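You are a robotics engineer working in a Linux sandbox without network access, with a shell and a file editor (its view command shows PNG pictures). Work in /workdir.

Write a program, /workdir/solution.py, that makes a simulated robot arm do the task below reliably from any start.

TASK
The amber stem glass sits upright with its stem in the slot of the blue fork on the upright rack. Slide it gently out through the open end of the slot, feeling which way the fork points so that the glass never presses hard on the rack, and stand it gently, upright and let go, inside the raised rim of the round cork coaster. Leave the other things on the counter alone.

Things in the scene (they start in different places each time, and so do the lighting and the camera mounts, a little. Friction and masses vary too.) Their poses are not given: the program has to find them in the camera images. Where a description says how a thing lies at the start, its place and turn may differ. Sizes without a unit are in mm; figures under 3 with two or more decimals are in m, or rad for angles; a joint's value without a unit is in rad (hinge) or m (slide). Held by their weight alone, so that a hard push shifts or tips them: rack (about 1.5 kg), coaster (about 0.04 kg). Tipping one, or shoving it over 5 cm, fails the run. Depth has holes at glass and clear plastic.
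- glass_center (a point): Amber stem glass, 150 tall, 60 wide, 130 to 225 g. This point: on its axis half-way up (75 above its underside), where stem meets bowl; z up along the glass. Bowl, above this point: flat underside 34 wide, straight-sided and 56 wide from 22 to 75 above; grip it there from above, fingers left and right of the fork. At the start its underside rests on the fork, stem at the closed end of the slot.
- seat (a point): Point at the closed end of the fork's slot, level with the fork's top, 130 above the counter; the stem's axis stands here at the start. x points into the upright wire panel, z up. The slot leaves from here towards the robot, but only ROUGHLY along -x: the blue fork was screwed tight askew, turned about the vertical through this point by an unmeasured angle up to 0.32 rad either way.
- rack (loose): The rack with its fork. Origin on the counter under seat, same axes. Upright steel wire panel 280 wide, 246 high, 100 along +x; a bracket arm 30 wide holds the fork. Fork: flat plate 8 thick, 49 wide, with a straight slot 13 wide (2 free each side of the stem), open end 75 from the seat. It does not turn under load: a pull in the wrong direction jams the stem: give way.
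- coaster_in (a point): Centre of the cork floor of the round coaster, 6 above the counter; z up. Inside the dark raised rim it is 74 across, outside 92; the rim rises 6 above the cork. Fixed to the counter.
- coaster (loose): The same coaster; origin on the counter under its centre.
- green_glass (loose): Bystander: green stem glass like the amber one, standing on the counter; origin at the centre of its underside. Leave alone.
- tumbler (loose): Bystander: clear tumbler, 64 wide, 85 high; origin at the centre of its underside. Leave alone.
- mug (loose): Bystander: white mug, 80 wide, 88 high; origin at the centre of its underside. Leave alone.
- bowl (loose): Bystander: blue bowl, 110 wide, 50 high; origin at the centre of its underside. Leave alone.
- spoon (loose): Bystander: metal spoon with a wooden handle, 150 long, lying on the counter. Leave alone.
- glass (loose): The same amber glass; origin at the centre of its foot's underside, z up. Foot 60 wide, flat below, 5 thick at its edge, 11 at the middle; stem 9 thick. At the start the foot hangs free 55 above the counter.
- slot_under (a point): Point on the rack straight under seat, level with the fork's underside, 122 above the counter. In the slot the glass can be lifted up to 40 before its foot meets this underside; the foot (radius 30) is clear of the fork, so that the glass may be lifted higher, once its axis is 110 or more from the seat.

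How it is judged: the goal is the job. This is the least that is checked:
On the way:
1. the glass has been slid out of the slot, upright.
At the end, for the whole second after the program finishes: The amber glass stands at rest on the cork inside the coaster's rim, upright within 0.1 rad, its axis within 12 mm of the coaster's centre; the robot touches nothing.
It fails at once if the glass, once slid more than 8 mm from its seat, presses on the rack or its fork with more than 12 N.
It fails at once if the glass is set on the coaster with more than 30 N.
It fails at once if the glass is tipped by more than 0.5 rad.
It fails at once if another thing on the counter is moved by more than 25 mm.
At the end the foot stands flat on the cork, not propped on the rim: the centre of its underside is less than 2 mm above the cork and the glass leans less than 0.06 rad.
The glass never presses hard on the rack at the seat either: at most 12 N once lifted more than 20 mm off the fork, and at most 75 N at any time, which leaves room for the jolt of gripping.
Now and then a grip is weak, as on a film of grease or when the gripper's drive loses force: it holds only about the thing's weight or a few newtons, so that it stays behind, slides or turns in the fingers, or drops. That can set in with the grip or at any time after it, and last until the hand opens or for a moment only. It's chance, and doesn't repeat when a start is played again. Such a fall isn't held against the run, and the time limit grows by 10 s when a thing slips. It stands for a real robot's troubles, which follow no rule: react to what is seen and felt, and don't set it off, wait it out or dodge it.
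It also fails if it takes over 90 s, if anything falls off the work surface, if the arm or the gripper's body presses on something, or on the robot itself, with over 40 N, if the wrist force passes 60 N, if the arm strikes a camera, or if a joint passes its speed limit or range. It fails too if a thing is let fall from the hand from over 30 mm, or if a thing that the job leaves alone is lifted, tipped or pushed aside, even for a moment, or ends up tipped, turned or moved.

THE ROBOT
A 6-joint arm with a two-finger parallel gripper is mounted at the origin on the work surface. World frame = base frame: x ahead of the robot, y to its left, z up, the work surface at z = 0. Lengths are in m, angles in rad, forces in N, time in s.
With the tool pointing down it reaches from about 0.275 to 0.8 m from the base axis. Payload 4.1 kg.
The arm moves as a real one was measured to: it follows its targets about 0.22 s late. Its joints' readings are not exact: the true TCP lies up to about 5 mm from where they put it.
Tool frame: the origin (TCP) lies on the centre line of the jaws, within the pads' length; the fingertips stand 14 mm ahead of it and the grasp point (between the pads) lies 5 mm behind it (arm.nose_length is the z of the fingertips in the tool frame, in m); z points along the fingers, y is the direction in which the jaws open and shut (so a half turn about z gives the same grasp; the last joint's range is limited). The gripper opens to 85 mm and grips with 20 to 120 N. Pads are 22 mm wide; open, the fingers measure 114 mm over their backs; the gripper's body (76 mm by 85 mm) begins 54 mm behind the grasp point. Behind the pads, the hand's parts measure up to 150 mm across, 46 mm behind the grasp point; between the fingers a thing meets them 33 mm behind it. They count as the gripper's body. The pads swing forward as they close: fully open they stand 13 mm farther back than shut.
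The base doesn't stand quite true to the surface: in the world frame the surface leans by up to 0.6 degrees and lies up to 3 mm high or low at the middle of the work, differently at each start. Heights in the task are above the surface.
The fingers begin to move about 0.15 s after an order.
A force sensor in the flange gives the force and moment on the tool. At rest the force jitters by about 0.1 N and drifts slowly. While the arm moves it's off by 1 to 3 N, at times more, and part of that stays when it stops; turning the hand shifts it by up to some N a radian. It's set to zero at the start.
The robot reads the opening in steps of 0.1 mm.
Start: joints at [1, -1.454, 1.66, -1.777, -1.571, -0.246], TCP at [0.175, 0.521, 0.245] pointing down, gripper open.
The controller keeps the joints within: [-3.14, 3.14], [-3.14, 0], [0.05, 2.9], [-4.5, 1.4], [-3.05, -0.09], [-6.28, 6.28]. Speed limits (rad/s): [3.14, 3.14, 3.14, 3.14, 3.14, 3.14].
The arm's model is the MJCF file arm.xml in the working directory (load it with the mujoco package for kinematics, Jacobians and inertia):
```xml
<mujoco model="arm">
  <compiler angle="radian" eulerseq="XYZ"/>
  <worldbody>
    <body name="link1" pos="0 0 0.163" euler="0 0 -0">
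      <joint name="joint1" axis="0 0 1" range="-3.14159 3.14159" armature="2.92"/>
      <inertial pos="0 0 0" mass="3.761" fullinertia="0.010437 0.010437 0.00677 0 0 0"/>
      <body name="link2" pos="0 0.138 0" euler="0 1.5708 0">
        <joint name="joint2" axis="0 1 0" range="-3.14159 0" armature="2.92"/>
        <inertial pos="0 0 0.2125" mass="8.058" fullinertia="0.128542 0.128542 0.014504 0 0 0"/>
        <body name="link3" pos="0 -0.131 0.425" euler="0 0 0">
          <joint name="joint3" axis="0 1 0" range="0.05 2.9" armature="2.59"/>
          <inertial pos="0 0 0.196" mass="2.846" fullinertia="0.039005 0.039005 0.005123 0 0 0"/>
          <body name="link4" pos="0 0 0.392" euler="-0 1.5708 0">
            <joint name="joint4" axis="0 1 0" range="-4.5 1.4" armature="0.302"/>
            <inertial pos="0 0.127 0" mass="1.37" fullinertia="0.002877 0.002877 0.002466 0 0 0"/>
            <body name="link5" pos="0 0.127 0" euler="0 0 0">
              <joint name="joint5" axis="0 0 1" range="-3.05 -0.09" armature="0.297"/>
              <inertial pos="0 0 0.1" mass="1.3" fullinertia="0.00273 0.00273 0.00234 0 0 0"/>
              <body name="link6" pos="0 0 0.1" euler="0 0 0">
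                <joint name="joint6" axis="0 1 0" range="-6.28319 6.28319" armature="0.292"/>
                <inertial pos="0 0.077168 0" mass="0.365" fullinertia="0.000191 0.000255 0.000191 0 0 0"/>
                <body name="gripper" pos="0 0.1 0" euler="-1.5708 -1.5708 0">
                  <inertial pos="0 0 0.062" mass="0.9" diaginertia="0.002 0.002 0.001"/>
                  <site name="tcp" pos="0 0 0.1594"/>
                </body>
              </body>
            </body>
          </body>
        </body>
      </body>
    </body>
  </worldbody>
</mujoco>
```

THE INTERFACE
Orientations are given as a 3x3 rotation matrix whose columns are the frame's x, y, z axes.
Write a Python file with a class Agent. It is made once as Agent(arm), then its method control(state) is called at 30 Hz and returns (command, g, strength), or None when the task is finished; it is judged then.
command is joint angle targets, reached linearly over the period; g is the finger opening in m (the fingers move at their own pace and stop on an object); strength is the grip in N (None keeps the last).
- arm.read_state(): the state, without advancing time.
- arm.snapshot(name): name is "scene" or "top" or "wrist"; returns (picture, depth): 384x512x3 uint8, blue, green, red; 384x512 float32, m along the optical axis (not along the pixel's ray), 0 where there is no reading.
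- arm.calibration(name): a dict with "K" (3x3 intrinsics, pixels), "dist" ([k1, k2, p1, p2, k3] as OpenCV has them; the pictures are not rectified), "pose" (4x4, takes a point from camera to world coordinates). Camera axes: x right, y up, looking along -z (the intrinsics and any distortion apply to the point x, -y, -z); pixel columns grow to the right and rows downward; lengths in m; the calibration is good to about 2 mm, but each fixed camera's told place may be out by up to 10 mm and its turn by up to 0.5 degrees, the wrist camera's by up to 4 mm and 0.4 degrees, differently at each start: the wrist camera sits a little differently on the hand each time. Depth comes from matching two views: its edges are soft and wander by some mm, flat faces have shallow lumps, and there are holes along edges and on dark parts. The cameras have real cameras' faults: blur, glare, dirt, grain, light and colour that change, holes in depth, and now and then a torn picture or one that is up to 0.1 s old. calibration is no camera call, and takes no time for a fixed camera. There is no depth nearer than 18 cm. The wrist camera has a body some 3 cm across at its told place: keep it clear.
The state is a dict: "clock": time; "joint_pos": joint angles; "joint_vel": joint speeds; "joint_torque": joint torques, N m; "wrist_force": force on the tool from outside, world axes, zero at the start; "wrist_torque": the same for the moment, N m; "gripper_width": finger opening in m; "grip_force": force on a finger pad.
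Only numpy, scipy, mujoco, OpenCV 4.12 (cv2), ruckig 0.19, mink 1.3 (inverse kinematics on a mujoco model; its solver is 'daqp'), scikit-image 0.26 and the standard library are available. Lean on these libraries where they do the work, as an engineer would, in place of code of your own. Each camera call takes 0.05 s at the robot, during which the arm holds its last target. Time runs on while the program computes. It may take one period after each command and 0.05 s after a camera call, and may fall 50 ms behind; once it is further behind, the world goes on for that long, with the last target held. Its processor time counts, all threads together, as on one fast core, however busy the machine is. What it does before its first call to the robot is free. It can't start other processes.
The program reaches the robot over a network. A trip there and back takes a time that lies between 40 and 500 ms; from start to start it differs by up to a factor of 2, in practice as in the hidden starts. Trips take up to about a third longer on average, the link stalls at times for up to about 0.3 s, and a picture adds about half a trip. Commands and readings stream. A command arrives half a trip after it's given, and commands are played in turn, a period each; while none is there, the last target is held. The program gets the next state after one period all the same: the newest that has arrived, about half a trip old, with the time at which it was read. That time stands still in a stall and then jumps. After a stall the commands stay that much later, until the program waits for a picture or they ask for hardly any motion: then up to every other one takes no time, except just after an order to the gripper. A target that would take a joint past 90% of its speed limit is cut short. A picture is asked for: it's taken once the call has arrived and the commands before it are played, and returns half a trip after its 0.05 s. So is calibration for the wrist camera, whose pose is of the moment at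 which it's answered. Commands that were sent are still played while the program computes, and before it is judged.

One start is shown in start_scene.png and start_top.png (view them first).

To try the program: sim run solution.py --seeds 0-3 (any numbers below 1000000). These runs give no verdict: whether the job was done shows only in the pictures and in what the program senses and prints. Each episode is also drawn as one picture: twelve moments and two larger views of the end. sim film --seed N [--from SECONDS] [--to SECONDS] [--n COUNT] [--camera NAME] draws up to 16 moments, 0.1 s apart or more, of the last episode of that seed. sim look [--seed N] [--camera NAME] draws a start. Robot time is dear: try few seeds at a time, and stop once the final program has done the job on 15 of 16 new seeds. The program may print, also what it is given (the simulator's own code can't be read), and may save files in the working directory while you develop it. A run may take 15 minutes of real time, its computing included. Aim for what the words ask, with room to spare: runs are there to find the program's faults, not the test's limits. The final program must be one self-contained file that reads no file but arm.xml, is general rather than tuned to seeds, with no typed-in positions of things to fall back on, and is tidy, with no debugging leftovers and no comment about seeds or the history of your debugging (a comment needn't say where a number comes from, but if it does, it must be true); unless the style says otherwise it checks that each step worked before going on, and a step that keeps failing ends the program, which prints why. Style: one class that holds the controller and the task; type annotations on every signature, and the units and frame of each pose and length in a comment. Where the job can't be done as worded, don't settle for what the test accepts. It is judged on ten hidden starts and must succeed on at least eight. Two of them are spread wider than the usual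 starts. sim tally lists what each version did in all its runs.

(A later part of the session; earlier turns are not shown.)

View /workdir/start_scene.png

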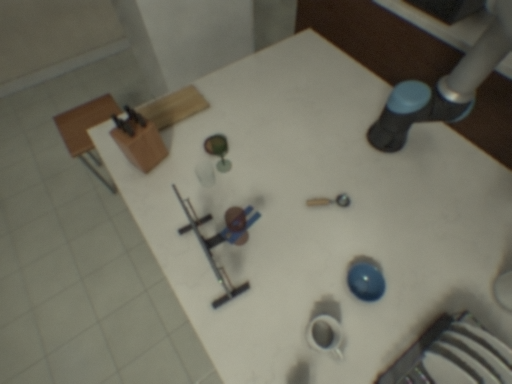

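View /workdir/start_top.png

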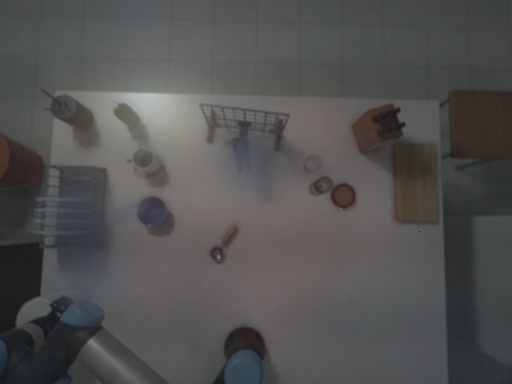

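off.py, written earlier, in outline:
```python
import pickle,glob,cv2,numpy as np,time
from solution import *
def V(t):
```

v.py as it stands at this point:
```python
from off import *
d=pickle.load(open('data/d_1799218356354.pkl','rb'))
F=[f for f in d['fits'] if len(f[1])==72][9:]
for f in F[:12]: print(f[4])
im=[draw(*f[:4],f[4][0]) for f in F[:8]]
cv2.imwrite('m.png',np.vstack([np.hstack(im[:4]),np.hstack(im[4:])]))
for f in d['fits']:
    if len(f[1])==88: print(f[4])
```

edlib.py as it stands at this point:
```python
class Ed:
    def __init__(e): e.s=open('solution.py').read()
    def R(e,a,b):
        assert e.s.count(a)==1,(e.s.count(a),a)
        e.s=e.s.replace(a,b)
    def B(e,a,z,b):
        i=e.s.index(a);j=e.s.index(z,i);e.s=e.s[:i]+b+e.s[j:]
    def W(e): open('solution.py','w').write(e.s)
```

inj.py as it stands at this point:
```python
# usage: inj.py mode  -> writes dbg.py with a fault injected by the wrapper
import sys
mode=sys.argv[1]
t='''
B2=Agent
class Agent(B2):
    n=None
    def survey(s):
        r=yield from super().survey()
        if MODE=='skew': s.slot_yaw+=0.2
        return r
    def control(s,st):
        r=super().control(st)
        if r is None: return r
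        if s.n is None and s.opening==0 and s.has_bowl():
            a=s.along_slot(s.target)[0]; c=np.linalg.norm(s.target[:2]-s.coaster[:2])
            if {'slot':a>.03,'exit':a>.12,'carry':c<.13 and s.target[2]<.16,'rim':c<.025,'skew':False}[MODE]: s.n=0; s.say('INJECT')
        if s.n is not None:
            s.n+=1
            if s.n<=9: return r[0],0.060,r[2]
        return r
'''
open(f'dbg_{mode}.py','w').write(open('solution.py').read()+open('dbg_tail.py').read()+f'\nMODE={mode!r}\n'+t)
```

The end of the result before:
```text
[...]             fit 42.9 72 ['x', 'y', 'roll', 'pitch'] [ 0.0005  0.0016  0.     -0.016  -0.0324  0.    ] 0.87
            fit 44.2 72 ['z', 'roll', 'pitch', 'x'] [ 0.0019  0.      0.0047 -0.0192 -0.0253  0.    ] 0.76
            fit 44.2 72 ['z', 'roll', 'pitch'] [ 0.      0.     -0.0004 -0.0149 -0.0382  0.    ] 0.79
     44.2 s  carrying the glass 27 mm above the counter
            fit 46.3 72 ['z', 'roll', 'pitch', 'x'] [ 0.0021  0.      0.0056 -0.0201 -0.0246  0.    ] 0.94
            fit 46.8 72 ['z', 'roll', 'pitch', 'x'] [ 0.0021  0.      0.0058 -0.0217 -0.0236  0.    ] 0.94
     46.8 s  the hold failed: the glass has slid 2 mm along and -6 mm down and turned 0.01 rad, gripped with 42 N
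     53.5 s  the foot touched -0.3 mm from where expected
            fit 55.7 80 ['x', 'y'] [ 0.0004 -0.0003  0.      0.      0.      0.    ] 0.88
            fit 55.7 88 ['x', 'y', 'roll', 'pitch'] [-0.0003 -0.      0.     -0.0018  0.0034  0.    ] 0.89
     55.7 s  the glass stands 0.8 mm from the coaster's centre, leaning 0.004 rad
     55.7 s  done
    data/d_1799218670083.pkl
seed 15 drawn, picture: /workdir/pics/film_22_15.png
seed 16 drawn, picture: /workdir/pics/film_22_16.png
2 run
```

```bash
cd /workdir; cat > v.py <<'E'
from off import *
d=pickle.load(open('data/d_1799218681945.pkl','rb'))
L=np.array(d['log']);i=[i for n,i in d['marks'] if n=='INJECT'][0]
for l in L[i:i+130:5]: print(l[0],(l[5:8]-l[1:4])*1e3,l[8:11])
F=[f for f in d['fits'][14:] if len(f[1]) in(48,88)]
for f in F[:12]: print(f[4])
def dr(f):
    v=dict(f[0]);v['picture']=v['picture'].astype('f4');a=draw(v,*f[1:4],f[4][0]);v['picture']=v['picture']*np.where(v['depth'][...,None]==0,(1,.4,1),1);return np.vstack([a,draw(v,*f[1:4],f[4][0])])
cv2.imwrite('m.png',np.hstack([dr(F[k]) for k in(0,1,3,7)]))
E
python v.py
```

View /workdir/m.png

```text
39.2 [-31.5574  26.7477   0.0738] [ 0.1053 -0.081  -1.4445]
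39.3583 [-34.575   22.9131   0.0368] [ 0.1507 -0.0281 -2.1091]
39.5333 [-34.1837  16.3972  -0.0004] [ 0.1141 -0.0602 -1.6007]
39.6917 [-27.2189  10.1145  -0.0045] [ 0.1214 -0.0834 -1.797 ]
39.8667 [-11.0674   2.5853   0.0836] [ 0.0871 -0.2297 -0.0226]
40.025 [12.549  -5.6642  0.1676] [-0.0333 -0.3704  0.2481]
40.1917 [24.952  -9.6045  0.1083] [-0.1025  0.359   1.0766]
40.3583 [24.031  -9.0975  0.1328] [ 0.709  -0.1374  1.4826]
40.525 [14.9239 -5.6749  0.4894] [ 2.0675 -0.352   3.8209]
40.6833 [ 5.8507 -2.3101  0.8081] [ 2.5815 -0.3286  6.2993]
40.8583 [ 1.9157 -0.8531  0.9791] [ 3.3024 -0.3398  8.221 ]
41.025 [ 0.9599 -0.4961  1.0015] [ 3.6511 -0.3775  8.8164]
41.1583 [ 0.758  -0.426   1.0044] [ 3.7124 -0.4211  8.8559]
41.35 [ 0.6833 -0.3945  1.0008] [ 3.7818 -0.4599  8.9962]
41.5167 [ 0.673  -0.391   1.0047] [ 3.7848 -0.4521  9.0689]
41.6917 [ 0.6715 -0.3898  1.0068] [ 3.812  -0.4202  9.0778]
41.8583 [ 0.6648 -0.3849  1.0001] [ 3.752  -0.4243  9.1249]
42.7 [ 0.6697 -0.3923  1.0068] [ 3.7988 -0.407   9.0402]
42.8667 [ 0.6715 -0.3898  1.0068] [ 3.8094 -0.4264  9.0257]
43.0417 [ 0.6715 -0.3898  1.0068] [ 3.7537 -0.4541  9.0481]
43.2 [ 0.669  -0.388   1.0056] [ 3.8295 -0.4091  8.9276]
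43.375 [ 0.669  -0.388   1.0056] [ 3.8155 -0.4108  9.0402]
43.5333 [ 0.669  -0.388   1.0056] [ 3.7837 -0.4211  9.1107]
43.7 [ 0.669  -0.388   1.0056] [ 3.7983 -0.4168  9.0919]
43.8667 [ 0.6715 -0.3898  1.0068] [ 3.7803 -0.4174  8.9703]
44.0333 [ 0.6673 -0.3868  1.0013] [ 3.8024 -0.4284  9.0281]
(array([-0.0028, -0.0097,  0.    ,  0.    ,  0.    ,  0.    ]), 0.8500769734382629)
(array([-0.0017, -0.0111,  0.    ,  0.    ,  0.    ,  0.    ]), 0.6079492568969727)
(array([ 0.0202, -0.0148,  0.    ,  0.    ,  0.    ,  0.    ]), 0.3080187737941742)
(array([-0.0017,  0.0025,  0.    ,  0.0041,  0.0796,  0.    ]), 0.6977218985557556)
(array([ 0.0167, -0.007 ,  0.    ,  0.    ,  0.    ,  0.    ]), 0.4767874777317047)
(array([-0.0582, -0.0422,  0.    ,  0.    ,  0.    ,  0.    ]), 0.40660199522972107)
(array([ 0.0068, -0.0655,  0.    ,  0.    ,  0.    ,  0.    ]), 0.34408536553382874)
(array([-0.0001,  0.002 ,  0.    ,  0.0359,  0.1767,  0.    ]), 0.513386607170105)
(array([ 0.0263, -0.0047,  0.    ,  0.    ,  0.    ,  0.    ]), 0.3523259162902832)
(array([-0.0417, -0.0457,  0.    ,  0.    ,  0.    ,  0.    ]), 0.38505688309669495)
(array([ 0.024 , -0.0687,  0.    ,  0.    ,  0.    ,  0.    ]), 0.3726917803287506)
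(array([-0.0515, -0.0527,  0.    ,  0.    ,  0.    ,  0.    ]), 0.4529212415218353)
```

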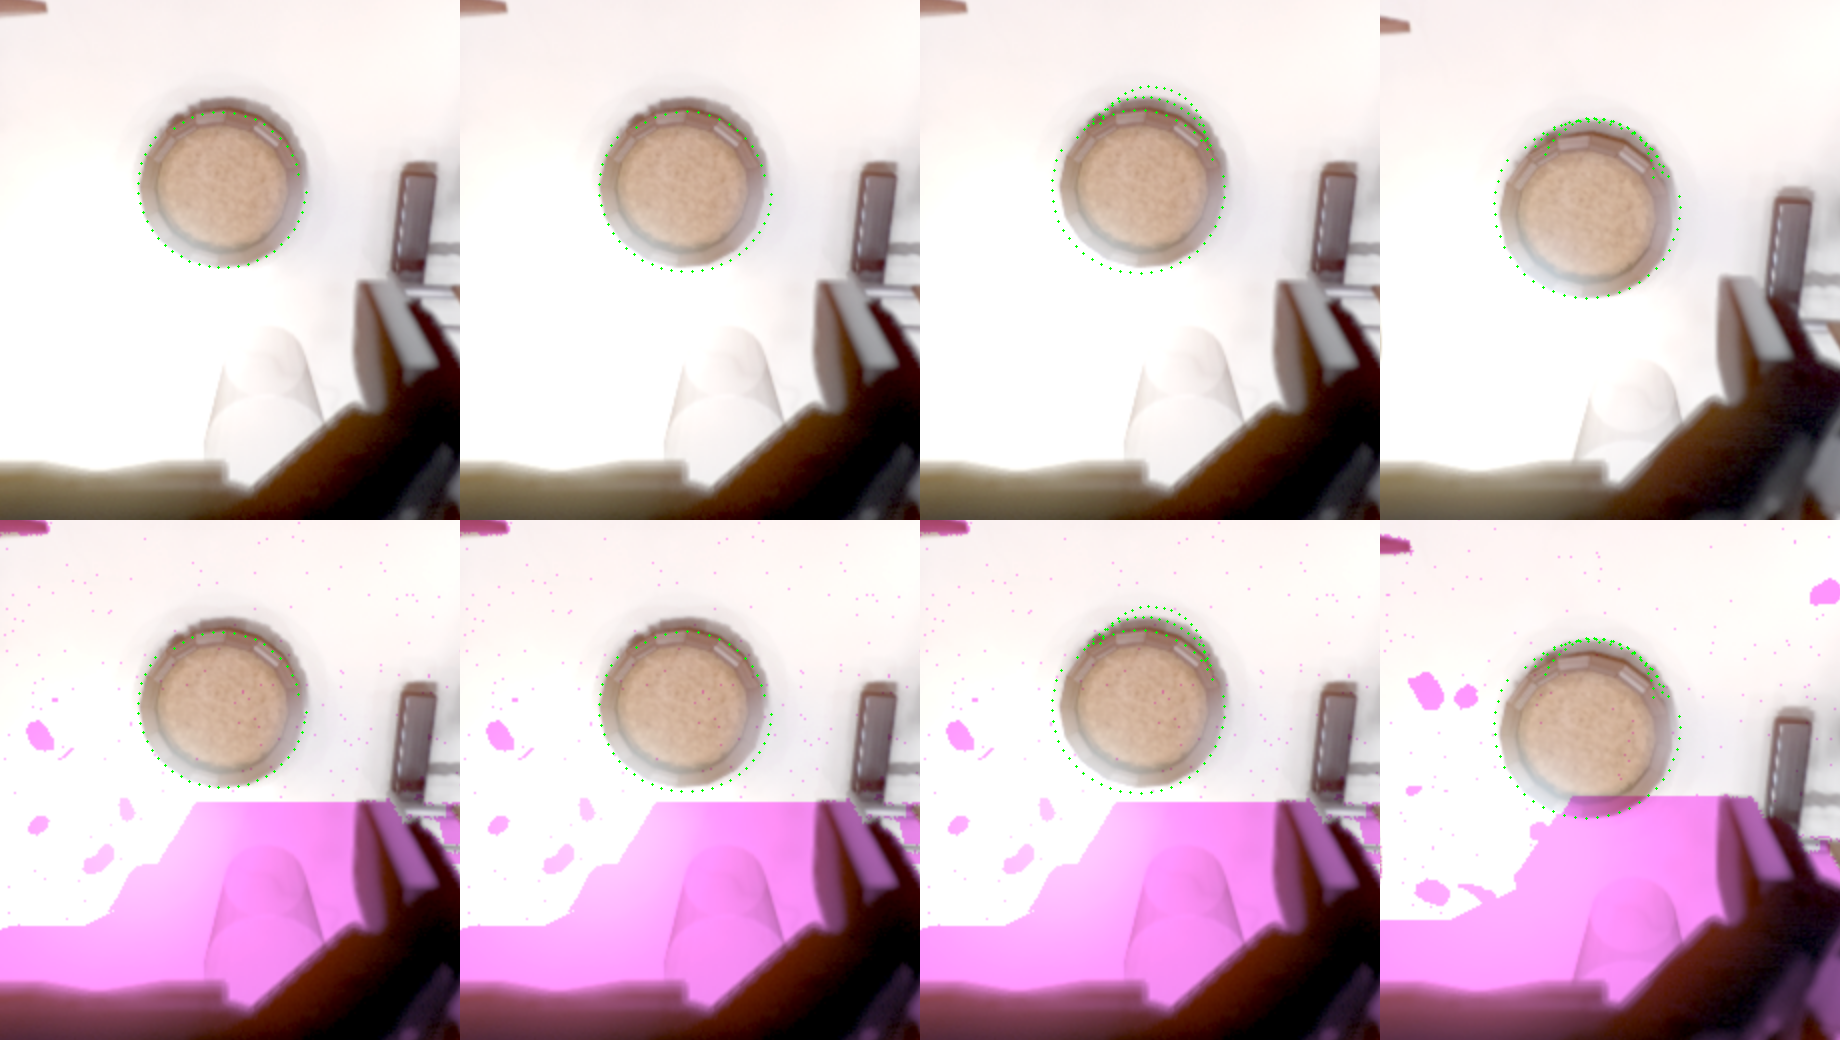

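```bash
cd /workdir; cat > ed.py <<'E'
from edlib import Ed
e=Ed()
e.R('''        light = cv2.GaussianBlur(light + channels[3] * solid, (0, 0), 1.0)
''','''        light = cv2.GaussianBlur(light + channels[3] * solid, (0, 0), 1.0)
        # An edge of glass counts fully only beside a hole in depth.
        trust = 1.0 - channels[3] * cv2.erode(solid, np.ones((7, 7)))
''')
e.R('''            return np.tanh((bright - dark) / (bright + dark + 0.5) / scale).mean(axis=1)
''','''            contrast = np.tanh((bright - dark) / (bright + dark + 0.5) / scale)
            return (contrast * self.sample(view, trust, points[:, :len(outline)])).mean(axis=1)
''')
e.R('np.linalg.norm(error) < 0.0007 and np.abs(self.state["joint_vel"]).max() < 0.01','np.linalg.norm(error) < 0.002 and np.abs(self.state["joint_vel"]).max() < 0.007')
e.R('''            if seen is not None and np.all(np.abs(seen - self.gripped)[[0, 2]] < (0.0025, 0.0055)):
''','''            if (seen is not None and -0.0025 < seen[0] - self.gripped[0] < 0.004
                    and seen[2] - self.gripped[2] > -0.0055):
''')
e.R('''            if np.all(np.abs([shift, rise, turned]) < (0.0025, 0.003, 0.08)) and self.grip_is_firm():
''','''            if abs(shift) < 0.0025 and abs(rise) < 0.003 and turned < 0.08 and self.grip_is_firm():
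''')
e.B('        to_coaster = np.linalg.norm(foot[:2] - self.coaster[:2])\n        if self.over_fork','    def let_go','''        to_coaster = np.linalg.norm(foot[:2] - self.coaster[:2])
        if self.over_fork(foot) and height > HANG_HEIGHT / 2:
            # Stopping just short of the fork keeps the stiff arm from pressing on it.
            drop = height - HANG_HEIGHT - BOWL_BASE_RADIUS * np.hypot(*self.held[3:]) - 0.002
            yield from self.move(self.target - (0, 0, max(drop, 0.0), 0), 0.004,
                                 lambda: self.load_change()[2] > 1.3)
        elif to_coaster < COASTER_RADIUS + FOOT_RADIUS:
            if height < RIM_HEIGHT + 0.006:  # it may be caught on the rim
                if not self.grip_is_firm():
                    return
                self.gripped = self.held
                yield from self.move(self.target + (0, 0, RIM_HEIGHT + 0.01 - height, 0), 0.02)
                if not (yield from self.check_hold()):
                    return
            view = yield from self.look()
            self.update_coaster(view)
            yield from self.set_down(self.coaster + (0, 0, CORK_HEIGHT))
        elif height > 0.004:
            spot = self.free_spot(foot[:2])
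            yield from self.set_down(np.array([*spot, self.counter_z(spot)]))

''')
e.B('''                span = np.arange(-0.02, 0.021, 0.002)
''','            foot = self.find_rim(view, guess, yaw)','''                self.update_coaster(view)
''')
e.R('''    def find_rim(''','''    def update_coaster(self, view: View) -> None:
        """Measure the coaster again, as a slipping glass may have nudged it."""
        span = np.arange(-0.026, 0.027, 0.002)
        offset, quality = self.fit(view, OPAQUE, self.coaster_outline(), self.coaster, 0.0,
                                   x=span, y=span)
        if quality > GOOD_FIT:
            self.coaster += offset[:3]

    def find_rim(''')
e.W()
E
python ed.py; cat > v.py <<'E'
from off import *
for f in sorted(glob.glob('data/d_*')):
    d=pickle.load(open(f,'rb'));A.__dict__.update(d['self']);print(f,end=' ');last=None
    for v,ol,o,h,r in d['fits']:
        v=dict(v,depth=v['depth'].astype('f4'))
        if last is not None and (v['pose']==last).all(): continue
        tcp=(v['pose']@np.linalg.inv(A.mount))[:3,3]
        if len(ol)==48 and h==0:
            sp=np.arange(-.09,.091,.002);off,q=A.fit(v,AMBER,ol,o,h,x=sp,y=sp);print('rim %.2f %.1f'%(q,1e3*np.abs(off-r[0]).max()),end='; ');continue
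        if len(ol) not in(80,48) or h==0: continue
        last=v['pose'];foot=A.find_rim(v,tcp,h)
        if foot is None: print('none',end='; ');continue
        place=foot+(0,0,.125);span,tilts=np.arange(-0.006, 0.0061, 0.002), np.arange(-0.3, 0.301, 0.03)
        off,q=A.fit(v,AMBER,A.glass_outline(v,place,h,"rim front", "rim back", "body"),place,h,x=span,y=span,roll=tilts,pitch=tilts)
        print('glass %.0f %.2f q%.2f'%(1e3*np.linalg.norm((foot+A.turn(h)@off[:3]-A.coaster)[:2]),np.hypot(*off[3:5]),q),end='; ')
    print()
E
python v.py;  python inj.py rim; sim run dbg_rim.py --seeds 15-16 | cut -c1-150 | grep -v "  fit"
```

```text
data/d_1799217084343.pkl rim 1.00 0.0; rim 1.00 0.0; rim 1.00 0.0; glass 1 0.02 q0.94; 
data/d_1799217084406.pkl rim 0.70 6.3; rim 1.00 0.0; rim 1.00 0.1; glass 1 0.01 q0.85; 
data/d_1799217089390.pkl rim 1.00 0.0; rim 1.00 0.0; glass 2 0.01 q0.87; 
data/d_1799217091660.pkl rim 0.65 6.8; rim 0.65 6.8; rim 0.65 6.9; rim 1.00 0.0; rim 1.00 0.0; glass 1 0.00 q0.90; 
data/d_1799217303708.pkl rim 1.00 0.0; rim 1.00 0.0; rim 1.00 0.0; glass 522 0.01 q0.90; glass 0 0.01 q0.84; 
data/d_1799217384578.pkl rim 1.00 0.0; rim 1.00 0.0; rim 1.00 0.0; glass 2 0.01 q0.65; 
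data/d_1799217486211.pkl rim 1.00 0.0; rim 1.00 0.1; rim 1.00 0.0; glass 137 0.01 q0.99; glass 137 0.01 q0.99; glass 1 0.01 q0.88; 
data/d_1799217768972.pkl rim 0.98 0.0; rim 1.00 0.0; rim 1.00 0.0; glass 533 0.01 q0.73; glass 1 0.01 q0.65; 
data/d_1799217865682.pkl rim 0.71 0.0; rim 1.00 0.0; rim 1.00 0.0; glass 394 0.01 q0.83; none; none; glass 406 0.40 q0.50; none; 
data/d_1799218004154.pkl rim 1.00 0.0; rim 1.00 0.0; rim 1.00 0.0; glass 17 0.23 q0.84; glass 17 0.24 q1.00; glass 17 0.24 q0.99; none; none; none; 
data/d_1799218356354.pkl rim 1.00 0.0; rim 1.00 0.0; glass 5 0.25 q0.93; glass 4 0.24 q0.89; glass 4 0.23 q0.94; glass 4 0.22 q0.94; glass 4 0.21 q0.93; glass 4 0.20 q0.94; 
data/d_1799218499617.pkl rim 1.00 0.0; rim 1.00 0.0; rim 1.00 0.0; glass 1 0.01 q0.87; 
data/d_1799218670083.pkl rim 1.00 0.0; rim 1.00 0.0; glass 23 0.04 q0.90; glass 1 0.00 q0.90; 
data/d_1799218681945.pkl rim 1.00 0.0; rim 1.00 0.0; rim 1.00 0.0; none; none; none; glass 66 0.39 q0.38; glass 148 0.19 q0.46; none; 
seed 15: ran (57.53 s, 4.17 s of it while the program computed)
  peaks (forces smoothed over 0.04 s; joint_speed as a share of its limit): {'wrist_N': 10.53, 'joint_speed': 0.55}
  printed:
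     14.9 s  coaster at [ 0.53  -0.213 -0.004], seat at [ 0.598  0.024 -0.002], slot towards 2.668 rad
     27.4 s  stem is out of the slot; it pressed with at most 0.1 N and steered by 0.000 rad
     28.4 s  carrying the glass 27 mm above the counter
     40.0 s  INJECT
     43.0 s  the hold failed: the glass has slid 8 mm along and 16 mm down and turned 0.03 rad, gripped with 45 N
     52.9 s  the foot touched -2.0 mm from where expected
     55.1 s  the glass stands 1.6 mm from the coaster's centre, leaning 0.009 rad
     55.1 s  done
    data/d_1799218966365.pkl
seed 16: ran (71.04 s, 6.75 s of it while the program computed)
  peaks (forces smoothed over 0.04 s; joint_speed as a share of its limit): {'wrist_N': 5.45, 'joint_speed': 0.54}
  printed:
     13.5 s  coaster at [ 0.557 -0.224  0.002], seat at [ 0.621 -0.042  0.001], slot towards 3.132 rad
     19.5 s  the hold failed: the glass has slid -0 mm along and 8 mm down and turned 0.00 rad, gripped with 19 N
     21.9 s  the glass stands 192.2 mm from the coaster's centre, leaning 0.004 rad
     34.0 s  stem is out of the slot; it pressed with at most 0.2 N and steered by 0.000 rad
     34.9 s  carrying the glass 27 mm above the counter
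     38.8 s  INJECT
     41.4 s  the hold failed: the glass has slid -7 mm along and 26 mm down and turned 0.20 rad, gripped with 41 N
     44.2 s  the hold failed: the glass has slid 0 mm along and 6 mm down and turned 0.09 rad, gripped with 42 N
     46.8 s  the glass stands 5.3 mm from the coaster's centre, leaning 0.193 rad
     53.9 s  the hold failed: the glass has slid -2 mm along and 6 mm down and turned 0.02 rad, gripped with 41 N
     65.3 s  the foot touched -7.1 mm from where expected
     69.0 s  the glass stands 3.7 mm from the coaster's centre, leaning 0.004 rad
     69.0 s  done
    data/d_1799219038887.pkl
seed 15 drawn, picture: /workdir/pics/film_24_15.png
seed 16 drawn, picture: /workdir/pics/film_24_16.png
2 run
```

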